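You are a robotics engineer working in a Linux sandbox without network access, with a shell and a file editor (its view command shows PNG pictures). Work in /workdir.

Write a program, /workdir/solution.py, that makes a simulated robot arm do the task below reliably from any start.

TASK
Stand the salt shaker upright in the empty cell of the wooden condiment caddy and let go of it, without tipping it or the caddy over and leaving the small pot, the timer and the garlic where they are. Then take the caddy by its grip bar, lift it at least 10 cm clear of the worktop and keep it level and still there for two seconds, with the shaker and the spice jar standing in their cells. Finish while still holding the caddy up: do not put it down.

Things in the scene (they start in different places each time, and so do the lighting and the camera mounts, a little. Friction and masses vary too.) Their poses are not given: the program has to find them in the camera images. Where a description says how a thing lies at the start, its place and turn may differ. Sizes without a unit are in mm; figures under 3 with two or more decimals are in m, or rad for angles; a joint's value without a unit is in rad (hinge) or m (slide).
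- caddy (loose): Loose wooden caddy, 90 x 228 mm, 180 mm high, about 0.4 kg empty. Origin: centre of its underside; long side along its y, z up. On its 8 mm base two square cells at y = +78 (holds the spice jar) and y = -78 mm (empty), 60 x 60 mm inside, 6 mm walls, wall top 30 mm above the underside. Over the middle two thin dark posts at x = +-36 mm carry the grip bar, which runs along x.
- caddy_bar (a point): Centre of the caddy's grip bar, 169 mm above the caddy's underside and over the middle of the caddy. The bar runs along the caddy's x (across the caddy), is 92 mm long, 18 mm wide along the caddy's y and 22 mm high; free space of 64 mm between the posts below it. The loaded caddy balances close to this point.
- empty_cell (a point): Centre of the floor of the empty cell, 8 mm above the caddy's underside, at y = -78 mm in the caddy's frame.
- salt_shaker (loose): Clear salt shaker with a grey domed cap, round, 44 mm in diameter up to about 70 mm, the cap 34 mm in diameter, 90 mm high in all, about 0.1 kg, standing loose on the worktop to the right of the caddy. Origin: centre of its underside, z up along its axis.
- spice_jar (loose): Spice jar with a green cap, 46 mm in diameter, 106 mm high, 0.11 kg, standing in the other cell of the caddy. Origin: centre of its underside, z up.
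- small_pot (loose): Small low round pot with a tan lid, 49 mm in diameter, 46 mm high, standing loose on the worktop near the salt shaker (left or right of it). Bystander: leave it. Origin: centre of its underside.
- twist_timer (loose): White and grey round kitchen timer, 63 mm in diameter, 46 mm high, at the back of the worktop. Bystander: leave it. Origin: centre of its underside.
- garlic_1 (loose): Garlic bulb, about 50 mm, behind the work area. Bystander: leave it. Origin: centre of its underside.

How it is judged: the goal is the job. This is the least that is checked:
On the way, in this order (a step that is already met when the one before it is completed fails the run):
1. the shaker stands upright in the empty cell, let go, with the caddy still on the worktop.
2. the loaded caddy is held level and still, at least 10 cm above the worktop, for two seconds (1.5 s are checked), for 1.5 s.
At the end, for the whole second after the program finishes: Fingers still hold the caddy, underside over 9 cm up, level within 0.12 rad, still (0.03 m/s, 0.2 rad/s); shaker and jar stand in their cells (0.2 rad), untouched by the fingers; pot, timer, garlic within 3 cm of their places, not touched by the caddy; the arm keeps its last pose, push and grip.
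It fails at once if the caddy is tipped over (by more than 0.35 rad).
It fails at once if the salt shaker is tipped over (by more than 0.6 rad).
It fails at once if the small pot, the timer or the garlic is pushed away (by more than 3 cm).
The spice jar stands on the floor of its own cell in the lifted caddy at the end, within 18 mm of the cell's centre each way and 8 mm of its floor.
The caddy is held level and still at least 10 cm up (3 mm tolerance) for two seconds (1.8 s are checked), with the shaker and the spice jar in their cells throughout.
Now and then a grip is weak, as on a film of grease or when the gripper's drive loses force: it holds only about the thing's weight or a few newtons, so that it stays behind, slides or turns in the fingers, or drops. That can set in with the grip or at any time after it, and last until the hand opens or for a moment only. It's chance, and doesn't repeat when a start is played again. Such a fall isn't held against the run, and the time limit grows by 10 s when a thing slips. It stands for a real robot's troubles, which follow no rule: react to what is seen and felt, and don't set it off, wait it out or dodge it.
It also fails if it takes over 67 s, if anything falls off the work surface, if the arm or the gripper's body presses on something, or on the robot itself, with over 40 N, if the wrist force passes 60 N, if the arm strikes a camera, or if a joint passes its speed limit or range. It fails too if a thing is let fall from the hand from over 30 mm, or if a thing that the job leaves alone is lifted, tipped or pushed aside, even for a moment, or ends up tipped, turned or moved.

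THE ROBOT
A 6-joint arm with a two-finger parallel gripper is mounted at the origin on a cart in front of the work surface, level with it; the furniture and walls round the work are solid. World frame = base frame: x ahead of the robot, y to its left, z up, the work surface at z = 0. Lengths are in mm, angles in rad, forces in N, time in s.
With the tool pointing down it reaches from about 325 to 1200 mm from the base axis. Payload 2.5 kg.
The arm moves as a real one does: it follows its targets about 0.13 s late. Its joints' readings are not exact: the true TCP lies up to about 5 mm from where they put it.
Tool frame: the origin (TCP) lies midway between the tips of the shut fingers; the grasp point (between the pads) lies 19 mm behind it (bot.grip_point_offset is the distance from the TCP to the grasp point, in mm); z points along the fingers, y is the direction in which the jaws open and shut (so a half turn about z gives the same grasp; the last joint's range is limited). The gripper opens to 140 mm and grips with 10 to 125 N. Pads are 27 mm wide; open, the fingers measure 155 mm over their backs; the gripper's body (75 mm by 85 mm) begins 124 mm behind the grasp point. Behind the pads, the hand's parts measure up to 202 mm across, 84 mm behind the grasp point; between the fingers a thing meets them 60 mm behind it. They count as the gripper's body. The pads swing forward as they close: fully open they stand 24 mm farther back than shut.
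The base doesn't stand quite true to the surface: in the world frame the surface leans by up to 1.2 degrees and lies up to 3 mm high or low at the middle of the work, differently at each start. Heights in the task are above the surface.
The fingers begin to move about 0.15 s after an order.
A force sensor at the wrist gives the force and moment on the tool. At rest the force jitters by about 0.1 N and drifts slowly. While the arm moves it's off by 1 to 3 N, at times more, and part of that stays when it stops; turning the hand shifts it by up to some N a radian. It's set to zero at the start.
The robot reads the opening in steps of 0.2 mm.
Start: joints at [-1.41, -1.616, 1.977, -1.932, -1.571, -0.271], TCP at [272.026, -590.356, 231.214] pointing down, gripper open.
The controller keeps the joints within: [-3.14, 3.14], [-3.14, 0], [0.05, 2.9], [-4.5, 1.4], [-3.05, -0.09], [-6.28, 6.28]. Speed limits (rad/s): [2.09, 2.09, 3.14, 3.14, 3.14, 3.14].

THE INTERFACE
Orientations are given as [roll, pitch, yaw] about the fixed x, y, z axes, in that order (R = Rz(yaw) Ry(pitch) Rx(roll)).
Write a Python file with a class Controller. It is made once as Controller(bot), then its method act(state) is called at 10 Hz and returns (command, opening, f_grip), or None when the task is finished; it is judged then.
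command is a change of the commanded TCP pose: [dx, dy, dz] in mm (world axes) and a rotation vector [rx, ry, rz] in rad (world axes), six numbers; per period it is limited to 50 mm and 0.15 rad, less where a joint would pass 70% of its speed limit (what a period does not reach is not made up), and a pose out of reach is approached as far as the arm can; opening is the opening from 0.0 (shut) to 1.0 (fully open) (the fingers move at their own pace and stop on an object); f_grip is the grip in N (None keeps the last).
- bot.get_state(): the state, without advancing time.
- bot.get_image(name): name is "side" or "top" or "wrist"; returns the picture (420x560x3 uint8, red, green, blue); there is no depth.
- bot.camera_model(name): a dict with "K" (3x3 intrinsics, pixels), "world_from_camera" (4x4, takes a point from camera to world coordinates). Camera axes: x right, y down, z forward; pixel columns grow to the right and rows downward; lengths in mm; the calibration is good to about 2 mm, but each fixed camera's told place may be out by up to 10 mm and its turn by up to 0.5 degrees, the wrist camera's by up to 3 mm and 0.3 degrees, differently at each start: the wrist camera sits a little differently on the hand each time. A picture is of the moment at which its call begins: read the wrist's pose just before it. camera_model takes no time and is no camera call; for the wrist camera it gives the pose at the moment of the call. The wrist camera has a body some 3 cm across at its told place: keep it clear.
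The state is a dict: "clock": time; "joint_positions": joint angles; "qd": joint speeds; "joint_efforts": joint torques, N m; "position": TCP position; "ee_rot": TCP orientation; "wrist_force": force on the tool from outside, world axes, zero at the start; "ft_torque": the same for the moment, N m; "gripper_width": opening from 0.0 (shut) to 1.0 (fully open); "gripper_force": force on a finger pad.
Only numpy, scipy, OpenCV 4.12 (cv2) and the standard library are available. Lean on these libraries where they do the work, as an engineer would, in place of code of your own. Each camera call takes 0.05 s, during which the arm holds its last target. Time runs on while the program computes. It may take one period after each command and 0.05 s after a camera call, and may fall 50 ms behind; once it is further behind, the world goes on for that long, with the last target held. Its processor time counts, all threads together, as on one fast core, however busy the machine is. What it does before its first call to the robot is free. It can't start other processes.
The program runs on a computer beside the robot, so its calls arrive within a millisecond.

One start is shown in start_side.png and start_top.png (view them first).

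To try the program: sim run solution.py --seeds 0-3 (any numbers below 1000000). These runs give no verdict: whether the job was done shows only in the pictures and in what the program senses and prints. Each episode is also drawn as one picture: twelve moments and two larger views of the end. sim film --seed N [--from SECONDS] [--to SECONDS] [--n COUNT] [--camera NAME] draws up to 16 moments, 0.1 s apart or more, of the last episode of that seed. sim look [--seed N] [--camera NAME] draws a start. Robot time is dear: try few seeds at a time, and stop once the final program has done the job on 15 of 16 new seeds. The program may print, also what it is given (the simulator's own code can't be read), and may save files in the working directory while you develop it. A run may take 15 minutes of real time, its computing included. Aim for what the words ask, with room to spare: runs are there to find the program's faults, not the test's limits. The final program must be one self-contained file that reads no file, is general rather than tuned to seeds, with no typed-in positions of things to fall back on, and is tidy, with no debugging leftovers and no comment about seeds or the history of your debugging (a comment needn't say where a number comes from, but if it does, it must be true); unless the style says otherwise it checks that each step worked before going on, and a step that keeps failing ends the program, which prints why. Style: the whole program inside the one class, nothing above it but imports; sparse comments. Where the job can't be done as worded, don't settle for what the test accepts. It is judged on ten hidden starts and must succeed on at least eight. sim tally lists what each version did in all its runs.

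View /workdir/start_side.png

View /workdir/start_top.png

```bash
cd /workdir; ls -la; sim --help; sim run --help; sim look --help; sim film --help; nproc; python3 -c "import cv2,scipy;print(cv2.__version__,scipy.__version__)"
```

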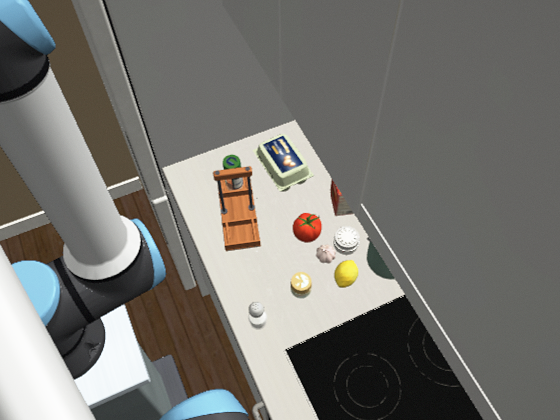

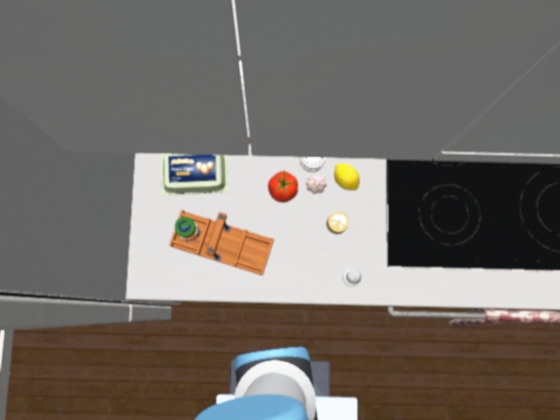

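```text
total 604
drwxr-xr-x  3 agent agent   4096 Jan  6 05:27 .
drwxr-xr-x 23 root  root    4096 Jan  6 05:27 ..
drwxr-xr-x  2 agent agent   4096 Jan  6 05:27 pics
-rw-r--r--  1 agent agent 333716 Jan  1  1970 start_side.png
-rw-r--r--  1 agent agent 266321 Jan  1  1970 start_top.png
usage: sim [-h] {run,look,film,tally} ...

positional arguments:
  {run,look,film,tally}

options:
  -h, --help            show this help message and exit
usage: sim run [-h] [--seeds SEEDS] [--film] program

positional arguments:
  program

options:
  -h, --help     show this help message and exit
  --seeds SEEDS
  --film
usage: sim look [-h] [--seed SEED] [--camera CAMERA]

options:
  -h, --help       show this help message and exit
  --seed SEED
  --camera CAMERA
usage: sim film [-h] [--seed SEED] [--from START] [--to STOP] [--n N]
                [--camera CAMERA]

options:
  -h, --help       show this help message and exit
  --seed SEED
  --from START
  --to STOP
  --n N
  --camera CAMERA
4
4.12.0 1.16.1
```

```bash
cd /workdir; mkdir -p d; cat > probe.py <<'E'
import numpy as np, cv2, pickle, time, os
class Controller:
    def __init__(s,bot):
        s.bot=bot
        np.set_printoptions(precision=3,suppress=True)
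        d={}
        for n in ['side','top','wrist']:
            m=bot.camera_model(n); im=bot.get_image(n); d[n]=(m,im)
            print(n,m)
        print(bot.get_state(), bot.grip_point_offset, [a for a in dir(bot) if a[0]!='_'])
        k=len(os.listdir('d'))
        pickle.dump(d,open('d/p%d.pkl'%k,'wb'))
    def act(s,st): return None
E
sim run probe.py --seeds 0-1; ls d pics; for s in 2 3 4 5 6 7 8 9; do sim look --seed $s --camera top; done; ls pics
```

```text
seed 0: ran (1.45 s)
  peaks (forces smoothed over 0.04 s; joint_speed as a share of its limit): {'wrist_N': 0.04, 'joint_speed': 0.0}
  printed:
    side {'K': array([[560.792,   0.   , 284.949],
           [  0.   , 560.792, 211.259],
           [  0.   ,   0.   ,   1.   ]]), 'world_from_camera': array([[   0.886,   -0.402,    0.229,  256.412],
           [  -0.462,   -0.744,    0.483, -608.792],
           [  -0.024,   -0.534,   -0.845, 1227.947],
           [   0.   ,    0.   ,    0.   ,    1.   ]])}
    top {'K': array([[597.829,   0.   , 274.379],
           [  0.   , 597.829, 209.175],
           [  0.   ,   0.   ,   1.   ]]), 'world_from_camera': array([[  -0.   ,   -0.984,    0.177,  348.379],
           [  -1.   ,    0.002,    0.009,   36.784],
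           [  -0.009,   -0.177,   -0.984, 1418.772],
           [   0.   ,    0.   ,    0.   ,    1.   ]])}
    wrist {'K': array([[338.684,   0.   , 284.102],
           [  0.   , 338.684, 211.599],
           [  0.   ,   0.   ,   1.   ]]), 'world_from_camera': array([[  -0.908,   -0.409,   -0.095,  304.491],
           [  -0.419,    0.884,    0.207, -659.749],
           [  -0.001,    0.228,   -0.974,  454.905],
           [   0.   ,    0.   ,    0.   ,    1.   ]])}
    {'clock': 0.15, 'joint_positions': array([-1.41 , -1.616,  1.977, -1.932, -1.571, -0.271]), 'qd': array([-0.002, -0.001, -0.002,  0.   , -0.001, -0.001]), 'joint_efforts': array([ -0.412, -39.133, -44.889,  -4.285,  -0.005,   0.003]), 'position': array([ 272.032, -590.346,  231.211]), 'ee_rot': array([ 3.142,  0.   , -1.139]), 'wrist_force': array([-0.007,  0.075, -0.067]), 'ft_torque': array([-0.002,  0.004, -0.005]), 'gripper_force': 0.0, 'gripper_width': 0.9997714285714285} 18.8 ['MotionError', 'camera_model', 'get_image', 'get_state', 'grip_point_offset']
seed 1: ran (1.45 s)
  peaks (forces smoothed over 0.04 s; joint_speed as a share of its limit): {'wrist_N': 0.04, 'joint_speed': 0.0}
  printed:
    side {'K': array([[560.792,   0.   , 284.949],
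           [  0.   , 560.792, 211.259],
           [  0.   ,   0.   ,   1.   ]]), 'world_from_camera': array([[   0.897,   -0.394,    0.201,  294.534],
           [  -0.442,   -0.776,    0.451, -589.128],
           [  -0.021,   -0.493,   -0.87 , 1261.198],
           [   0.   ,    0.   ,    0.   ,    1.   ]])}
    top {'K': array([[597.829,   0.   , 274.379],
           [  0.   , 597.829, 209.175],
           [  0.   ,   0.   ,   1.   ]]), 'world_from_camera': array([[  -0.019,   -0.99 ,    0.137,  366.065],
           [  -1.   ,    0.018,   -0.005,   44.94 ],
           [   0.003,   -0.138,   -0.99 , 1411.666],
           [   0.   ,    0.   ,    0.   ,    1.   ]])}
    wrist {'K': array([[338.684,   0.   , 284.102],
           [  0.   , 338.684, 211.599],
           [  0.   ,   0.   ,   1.   ]]), 'world_from_camera': array([[  -0.908,   -0.409,   -0.095,  304.491],
           [  -0.419,    0.884,    0.207, -659.749],
           [  -0.001,    0.228,   -0.974,  454.902],
           [   0.   ,    0.   ,    0.   ,    1.   ]])}
    {'clock': 0.15, 'joint_positions': array([-1.41 , -1.616,  1.977, -1.932, -1.571, -0.271]), 'qd': array([-0.001,  0.   ,  0.001, -0.004, -0.001,  0.   ]), 'joint_efforts': array([  0.631, -39.89 , -44.711,  -4.26 ,   0.036,  -0.003]), 'position': array([ 272.013, -590.357,  231.232]), 'ee_rot': array([ 3.142, -0.   , -1.139]), 'wrist_force': array([ 0.057,  0.009, -0.025]), 'ft_torque': array([ 0.   , -0.003,  0.007]), 'gripper_force': 0.0, 'gripper_width': 0.9997714285714285} 18.8 ['MotionError', 'camera_model', 'get_image', 'get_state', 'grip_point_offset']
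2 run
d:
p0.pkl
p1.pkl

pics:
picture: /workdir/pics/look_1.png
picture: /workdir/pics/look_2.png
picture: /workdir/pics/look_3.png
picture: /workdir/pics/look_4.png
picture: /workdir/pics/look_5.png
picture: /workdir/pics/look_6.png
picture: /workdir/pics/look_7.png
picture: /workdir/pics/look_8.png
look_1.png
look_2.png
look_3.png
look_4.png
look_5.png
look_6.png
look_7.png
look_8.png
```

```bash
cd /workdir; python3 -c "
import cv2,numpy as np,pickle
ims=[cv2.imread('pics/look_%d.png'%i) for i in range(1,9)]
print(ims[0].shape)
c=[cv2.resize(i[110:340,90:450],None,fx=2,fy=2,interpolation=cv2.INTER_CUBIC) for i in ims]
cv2.imwrite('m.png',np.vstack([np.hstack(c[i:i+2]) for i in range(0,8,2)]))
r=[]
for k in (0,1):
  d=pickle.load(open('d/p%d.pkl'%k,'rb')); r.append(np.hstack([d[n][1][...,::-1] for n in d]))
cv2.imwrite('m2.png',np.vstack(r))
"
```

View /workdir/m.png

View /workdir/m2.png

```text
(420, 560, 3)
```

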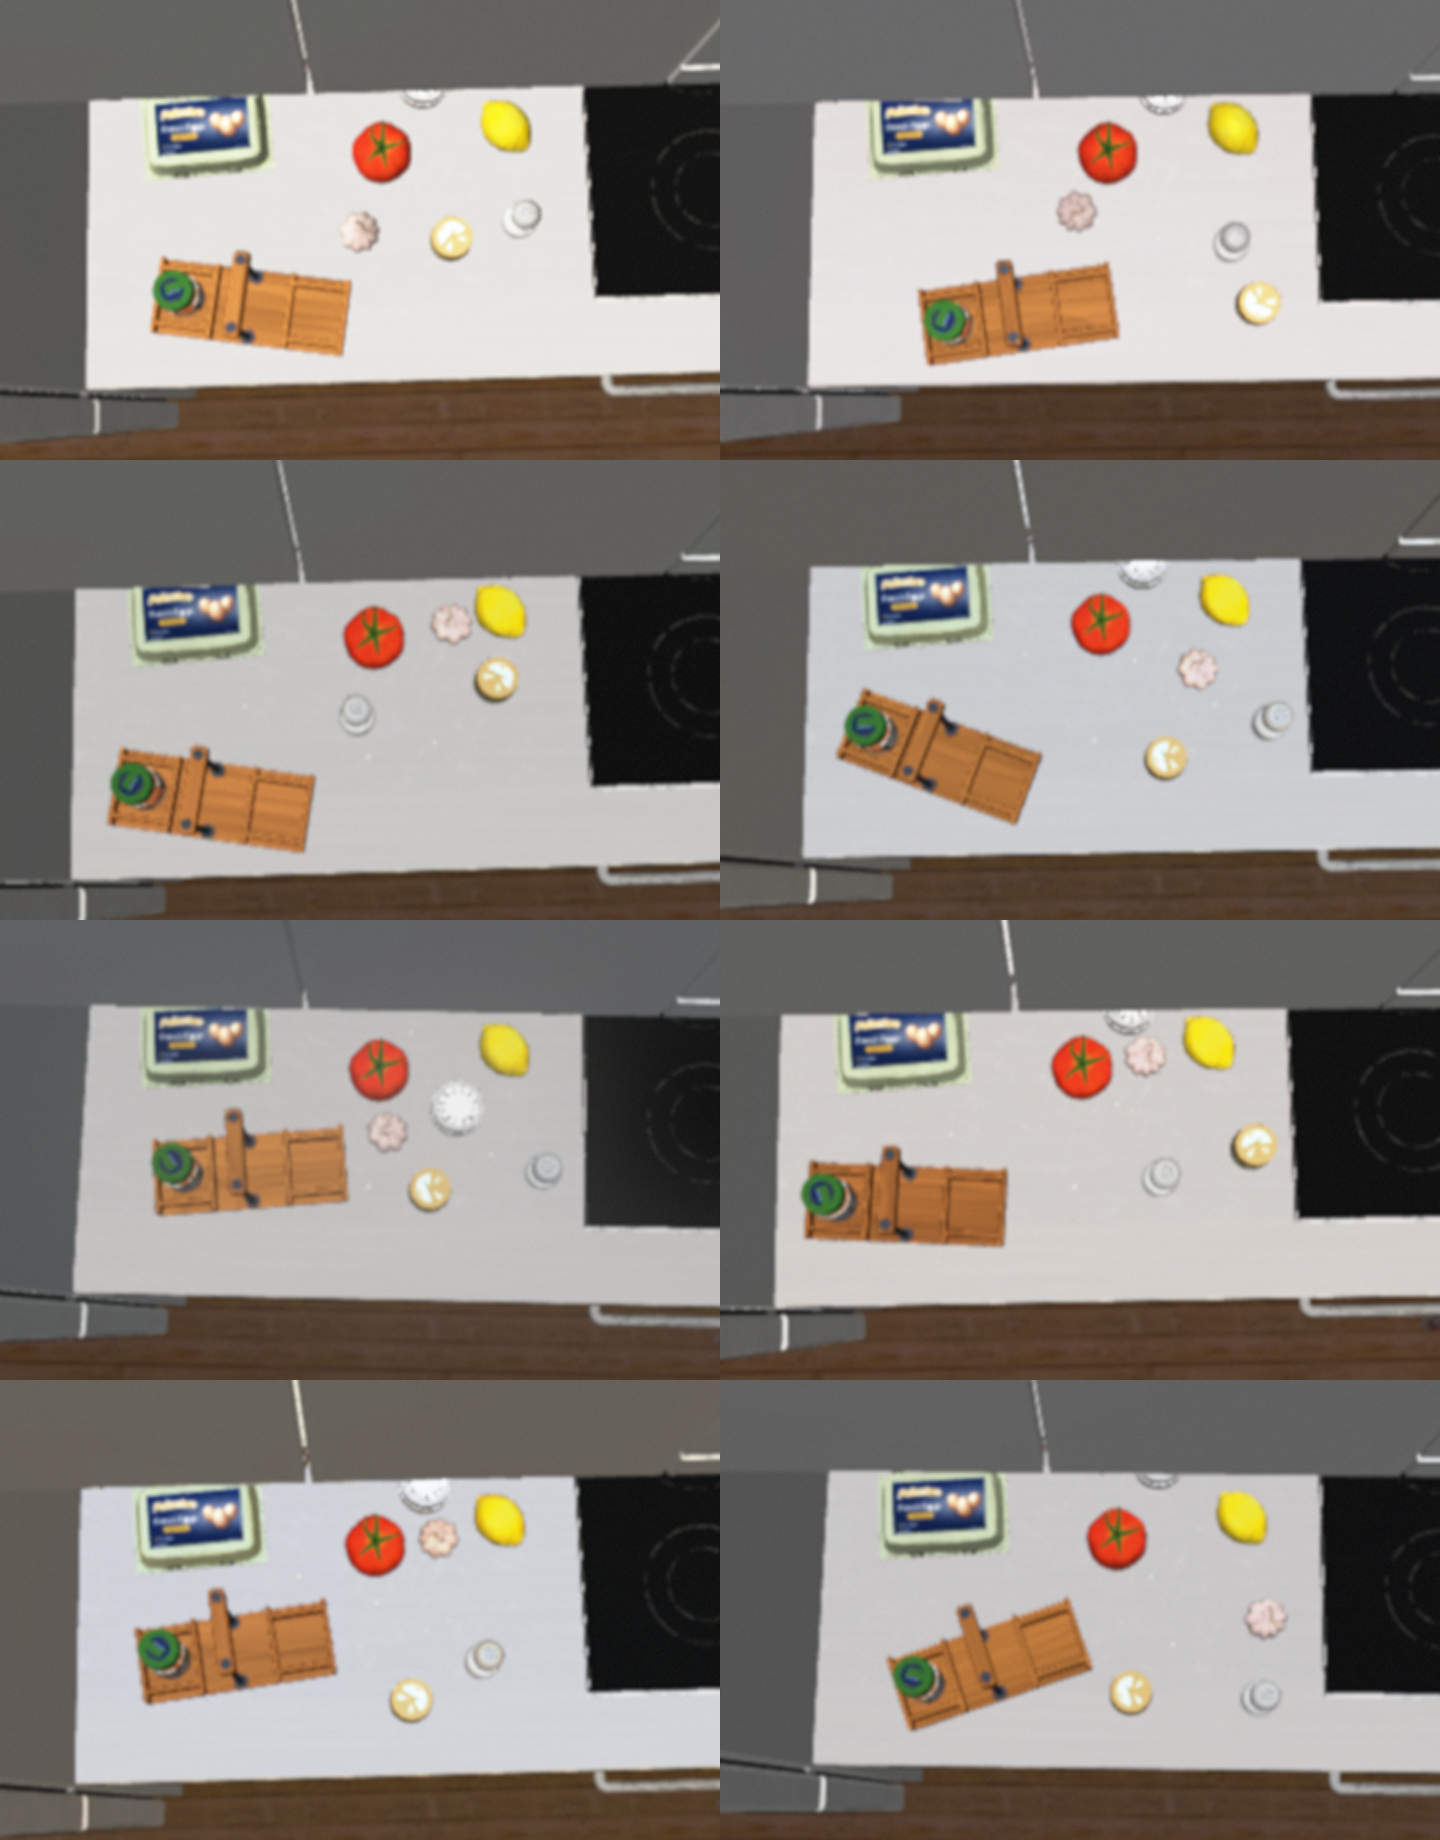

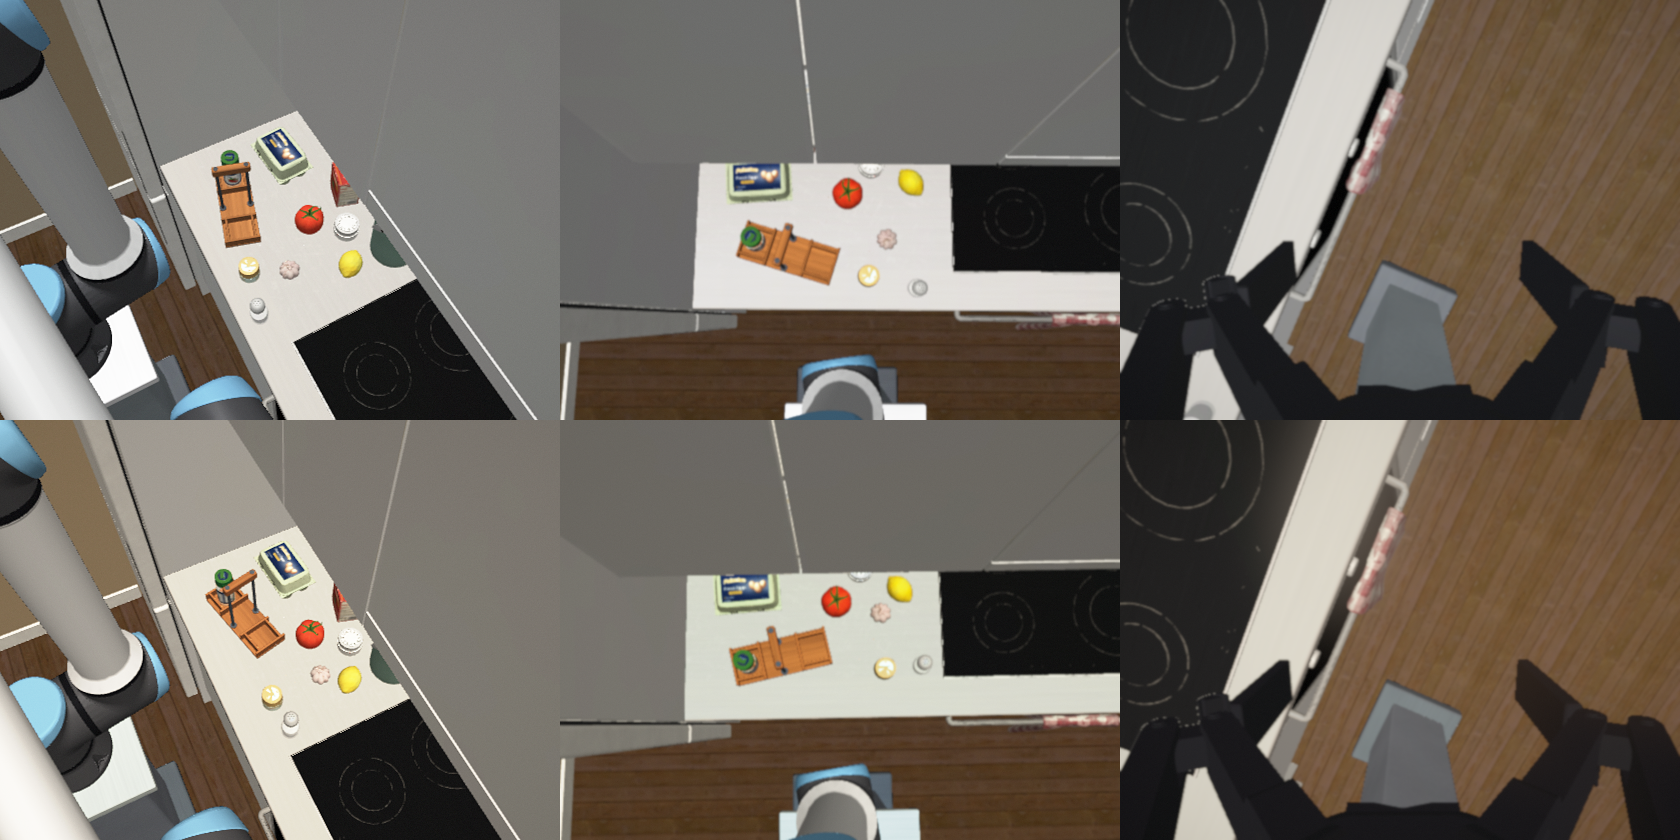

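```bash
cd /workdir; cat > g.py <<'E'
import cv2,numpy as np,pickle
np.set_printoptions(precision=3,suppress=True)
def ray(m,u,v):
    T=m['world_from_camera'];d=T[:3,:3]@np.linalg.inv(m['K'])@[u,v,1];return T[:3,3],d
def onz(m,u,v,z=0):
    o,d=ray(m,u,v);return o+d*(z-o[2])/d[2]
def tri(a,b):
    A=0;B=0
    for o,d in(a,b):
        d=d/np.linalg.norm(d);M=np.eye(3)-np.outer(d,d);A=A+M;B=B+M@o
    return np.linalg.solve(A,B)
def dh(t,d,a,al):
    c,s,ca,sa=np.cos(t),np.sin(t),np.cos(al),np.sin(al)
    return np.array([[c,-s*ca,s*sa,a*c],[s,c*ca,-c*sa,a*s],[0,sa,ca,d],[0,0,0,1]])
if __name__=='__main__':
  d=pickle.load(open('d/p0.pkl','rb'));t=d['top'][0];s=d['side'][0]
  for p in [(133,308),(139,163),(393,270),(390,164),(358,287),(308,275),(230,255),(177,320),(136,322)]: print(p,onz(t,*p))
  print('cab corner',tri(ray(t,139,163),ray(s,297,112)))
  for u,v in [(297,112),(420,282),(530,418)]:
    print([onz(s,u,v,z) for z in (400,500,600)])
  for u,v in [(139,163),(400,164)]:
    print([onz(t,u,v,z) for z in (400,500,600)])
  q=[-1.41 , -1.616,  1.977, -1.932, -1.571, -0.271]
  for D,A in [([180.7,0,0,174.15,119.85,116.55],[0,-612.7,-571.55,0,0,0]),([162.5,0,0,133.3,99.7,99.6],[0,-425,-392.2,0,0,0])]:
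    T=np.diag([-1,-1,1,1.])
    for i in range(6):
      T=T@dh(q[i],D[i],A[i],[np.pi/2,0,0,np.pi/2,-np.pi/2,0][i]);print(T[:3,3])
    print(T)
  from scipy.spatial.transform import Rotation as R
  E=np.eye(4);E[:3,:3]=R.from_euler('xyz',[np.pi,0,-1.139]).as_matrix();E[:3,3]=[272.03,-590.35,231.2]
  print(np.linalg.inv(E)@d['wrist'][0]['world_from_camera'])
  cv2.imwrite('m.png',np.vstack([cv2.resize(d[n][1][...,::-1],None,fx=2,fy=2,interpolation=cv2.INTER_CUBIC) for n in('side','top')]))
E
python3 g.py
```

View /workdir/m.png

```text
(133, 308) [369.075 381.464   0.   ]
(139, 163) [719.718 381.379   0.   ]
(393, 270) [ 457.473 -230.769    0.   ]
(390, 164) [ 715.591 -232.595    0.   ]
(358, 287) [ 417.634 -147.136    0.   ]
(308, 275) [445.873 -29.814   0.   ]
(230, 255) [493.468 155.277   0.   ]
(177, 320) [341.364 277.258   0.   ]
(136, 322) [336.788 373.089   0.   ]
cab corner [744.149 371.614  13.376]
[array([608.499,  57.032, 400.   ]), array([565.974, -23.387, 500.   ]), array([ 523.448, -103.806,  600.   ])]
[array([ 609.839, -358.757,  400.   ]), array([ 567.152, -388.957,  500.   ]), array([ 524.465, -419.156,  600.   ])]
[array([ 624.867, -603.892,  400.   ]), array([ 580.364, -604.484,  500.   ]), array([ 535.862, -605.076,  600.   ])]
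[array([615.025, 284.226, 400.   ]), array([588.852, 259.937, 500.   ]), array([562.678, 235.649, 600.   ])]
[array([ 612.016, -174.138,  400.   ]), array([ 586.138, -153.435,  500.   ]), array([ 560.26 , -132.731,  600.   ])]
[  0.    0.  180.7]
[ -4.433  27.33  792.774]
[  81.177 -500.483  590.897]
[ 253.08  -472.601  590.897]
[ 272.269 -590.905  590.921]
[ 272.249 -590.932  474.371]
[[  -0.908   -0.419   -0.     272.249]
 [  -0.419    0.908   -0.    -590.932]
 [   0.      -0.      -1.     474.371]
 [   0.       0.       0.       1.   ]]
[  0.    0.  162.5]
[ -3.075  18.957 587.066]
[  55.671 -343.23   448.537]
[ 187.251 -321.888  448.537]
[ 203.214 -420.302  448.557]
[ 203.197 -420.325  348.957]
[[  -0.908   -0.419   -0.     203.197]
 [  -0.419    0.908   -0.    -420.325]
 [   0.      -0.      -1.     348.957]
 [   0.       0.       0.       1.   ]]
[[   0.001   -0.974   -0.228   76.614]
 [   1.       0.001   -0.      -0.438]
 [   0.001   -0.228    0.974 -223.705]
 [   0.       0.       0.       1.   ]]
```

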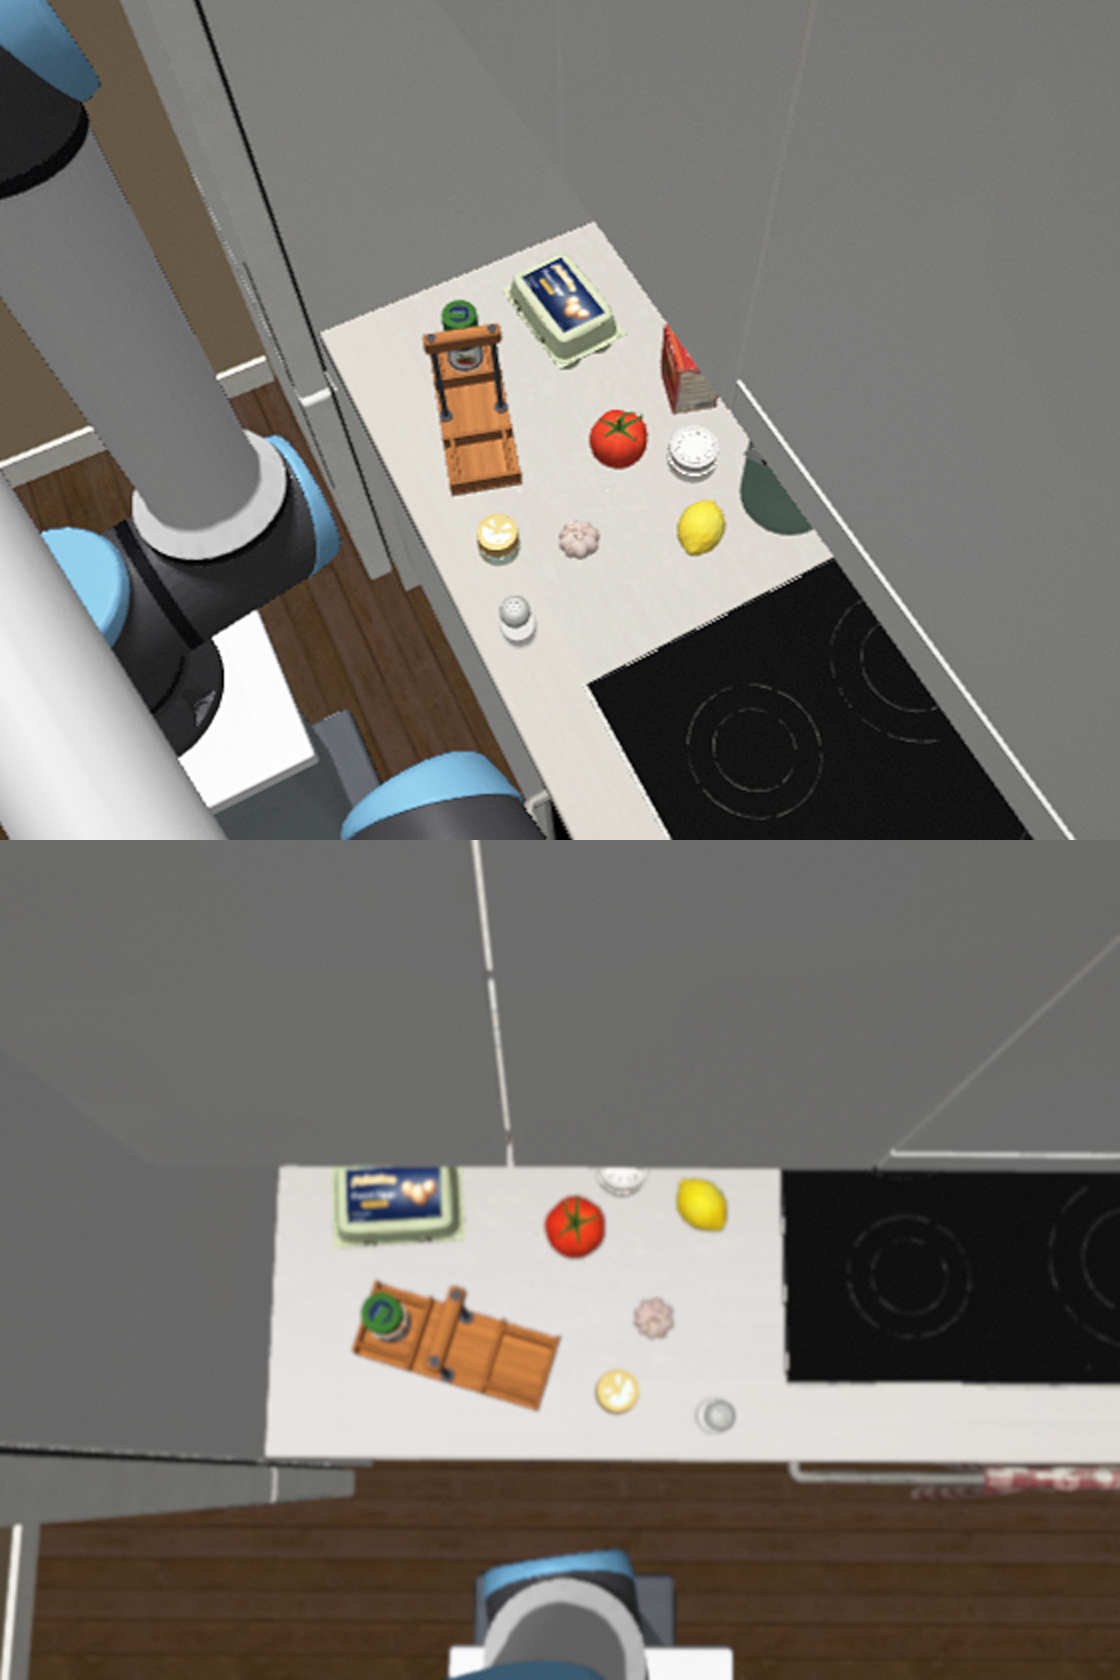

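```bash
cd /workdir; cat > probe.py <<'E'
import numpy as np, cv2, pickle, time, os
from scipy.spatial.transform import Rotation as Rot
class Controller:
    def __init__(s,bot):
        s.bot=bot; s.log=[]
        np.set_printoptions(precision=2,suppress=True)
        st=bot.get_state(); s.pose=np.r_[st['position'],st['ee_rot'][2],0]; s.op=1.; s.g=s.run()
    def rot(s,p): return Rot.from_euler('xyz',[np.pi,p[4],p[3]])
    def move(s,t,T):
        a=s.pose.copy(); t=np.array(t,float); n=int(T*10)
        for i in range(1,n+1):
            p=a+(t-a)*(1-np.cos(np.pi*i/n))/2
            c=np.r_[p[:3]-s.pose[:3],(s.rot(p)*s.rot(s.pose).inv()).as_rotvec()]; s.pose=p
            yield c,s.op,30
        for i in range(5):
            yield np.zeros(6),s.op,30
            st=s.bot.get_state(); print(st['clock'],st['position']-t[:3],st['wrist_force'],st['gripper_width'])
        print(st['ee_rot'],st['joint_positions'])
    def snap(s,n):
        st=s.bot.get_state(); m=s.bot.camera_model(n); s.log.append((n,m,s.bot.get_image(n),st)); pickle.dump(s.log,open('d/w0.pkl','wb'))
    def run(s):
        s.snap('top');s.snap('side')
        yield from s.move([418,-147,200,-1.8,.26],2.5); s.snap('wrist')
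        yield from s.move([418,-160,120,-1.8,.26],1); s.snap('wrist')
        yield from s.move([470,60,230,-1.8,.26],1.5); s.snap('wrist')
        yield from s.move([480,160,240,-3.4,.1],2); s.snap('wrist'); s.snap('top'); s.snap('side')
        s.op=.32
        yield from s.move([470,70,130,-1.9,.26],2.5); s.snap('wrist')
        s.op=0
        yield from s.move([470,70,130,-1.9,.26],.5); s.snap('wrist')
    def act(s,st): return next(s.g,None)
E
sed -i 's/        s.op=.32/        s.op=.32\n        yield from s.move([470,70,240,-1.9,.26],1.8)/; s/-1.9,.26\],2.5/-1.9,.26],1.2/' probe.py
sim run probe.py --seeds 0; python3 -c "
import cv2,numpy as np,pickle
L=pickle.load(open('d/w0.pkl','rb'));c=[cv2.resize(l[2][...,::-1],None,fx=1.5,fy=1.5) for l in L[2:]]
cv2.imwrite('m.png',np.vstack([np.hstack(c[i:i+2]) for i in range(0,8,2)]))"
```

View /workdir/m.png

```text
seed 0: ran (15.8 s)
  peaks (forces smoothed over 0.04 s; joint_speed as a share of its limit): {'wrist_N': 0.88, 'joint_speed': 0.55}
  printed:
    2.7 [-0.31 -0.89  0.06] [ 1.03  0.05 -0.31] 0.9997714285714285
    2.8 [-0.05 -0.17  0.02] [ 1.24 -0.59 -0.13] 0.9997714285714285
    2.9 [ 0.01 -0.05  0.04] [ 1.14 -0.82  0.11] 0.9997714285714285
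    3.0 [ 0.   -0.01  0.02] [ 1.01 -0.95  0.1 ] 0.9997714285714285
    3.1 [ 0.02 -0.02  0.04] [ 1.06 -0.56  0.11] 0.9997714285714285
    [-3.14  0.26 -1.8 ] [-0.92 -1.96  2.28 -1.72 -1.37  0.86]
    4.25 [-0.07  0.26  0.92] [ 1.37 -0.91  0.34] 0.9997714285714285
    4.35 [-0.04  0.07  0.17] [ 1.19 -0.75 -0.11] 0.9997714285714285
    4.45 [-0.   -0.02  0.05] [ 1.14 -0.4  -0.08] 0.9997714285714285
    4.55 [ 0.01 -0.03  0.02] [ 1.19 -0.42  0.13] 0.9997714285714285
    4.65 [ 0.02 -0.02  0.02] [ 1.21 -0.39  0.03] 0.9997714285714285
    [-3.14  0.26 -1.8 ] [-0.94 -1.87  2.38 -1.91 -1.38  0.84]
    6.3 [-0.22 -1.23 -0.5 ] [ 0.6  -0.62  0.44] 0.9997714285714285
    6.4 [-0.04 -0.23 -0.06] [ 1.08 -0.44  0.13] 0.9997714285714285
    6.5 [ 0.01 -0.03  0.02] [ 1.08 -0.34  0.31] 0.9997714285714285
    6.6 [ 0.02 -0.01  0.02] [ 1.1  -0.53  0.37] 0.9997714285714285
    6.7 [ 0.02 -0.01  0.02] [ 1.08 -0.44  0.33] 0.9997714285714285
    [-3.14  0.26 -1.8 ] [-0.46 -2.    2.27 -1.78 -1.32  1.33]
    8.85 [ 0.03 -0.31  0.04] [ 0.56 -3.02 -0.38] 0.9997714285714285
    8.95 [ 0.01 -0.05 -0.  ] [ 0.33 -3.49  0.03] 0.9997714285714285
    9.05 [ 0.02 -0.01  0.02] [ 0.61 -3.71  0.05] 0.9997714285714285
    9.15 [ 0.03 -0.02  0.02] [ 0.69 -3.62  0.06] 0.9997714285714285
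    9.25 [ 0.01 -0.01  0.01] [ 0.6  -3.54  0.18] 0.9997714285714285
    [-3.14  0.1   2.88] [-0.01 -1.94  2.24 -1.96 -1.6   3.39]
    11.3 [ 0.1   0.29 -0.  ] [ 0.6  -1.28  0.43] 0.32052857142857144
    11.4 [ 0.08 -0.01  0.07] [ 0.79 -0.78  0.28] 0.32052857142857144
    11.5 [0.03 0.   0.02] [ 0.78 -0.5  -0.17] 0.32052857142857144
    11.6 [ 0.02 -0.01  0.03] [ 0.77 -0.55  0.09] 0.32052857142857144
    11.7 [ 0.02 -0.02  0.03] [ 0.84 -0.58 -0.06] 0.32052857142857144
    [-3.14  0.26 -1.9 ] [-0.45 -2.03  2.27 -1.79 -1.31  1.45]
    13.0 [-0.13  0.04  0.82] [ 1.4  -1.3   0.17] 0.32052857142857144
    13.1 [-0.06  0.01  0.15] [ 1.49 -0.58  0.25] 0.32052857142857144
    13.2 [-0.01 -0.01  0.04] [ 1.41 -0.7   0.72] 0.32052857142857144
    13.3 [ 0.   -0.01  0.01] [ 1.29 -0.94  0.29] 0.32052857142857144
    13.4 [ 0.01 -0.03  0.03] [ 1.23 -0.81  0.58] 0.32052857142857144
    [-3.14  0.26 -1.9 ] [-0.45 -1.93  2.43 -2.04 -1.31  1.45]
    14.05 [ 0.01 -0.01  0.  ] [ 1.11 -0.72  0.55] 0.0
    14.15 [ 0.01 -0.01  0.02] [ 1.2  -0.67  0.62] 0.0
    14.25 [ 0.02 -0.03  0.02] [ 1.23 -0.8   0.71] 0.0
    14.35 [ 0.01 -0.01  0.01] [ 1.27 -0.88  0.66] 0.0
    14.45 [ 0.02 -0.01  0.01] [ 1.15 -0.86  0.61] 0.0
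    [ 3.14  0.26 -1.9 ] [-0.45 -1.93  2.43 -2.04 -1.31  1.45]
seed 0 drawn, picture: /workdir/pics/film_3_0.png
1 run
```

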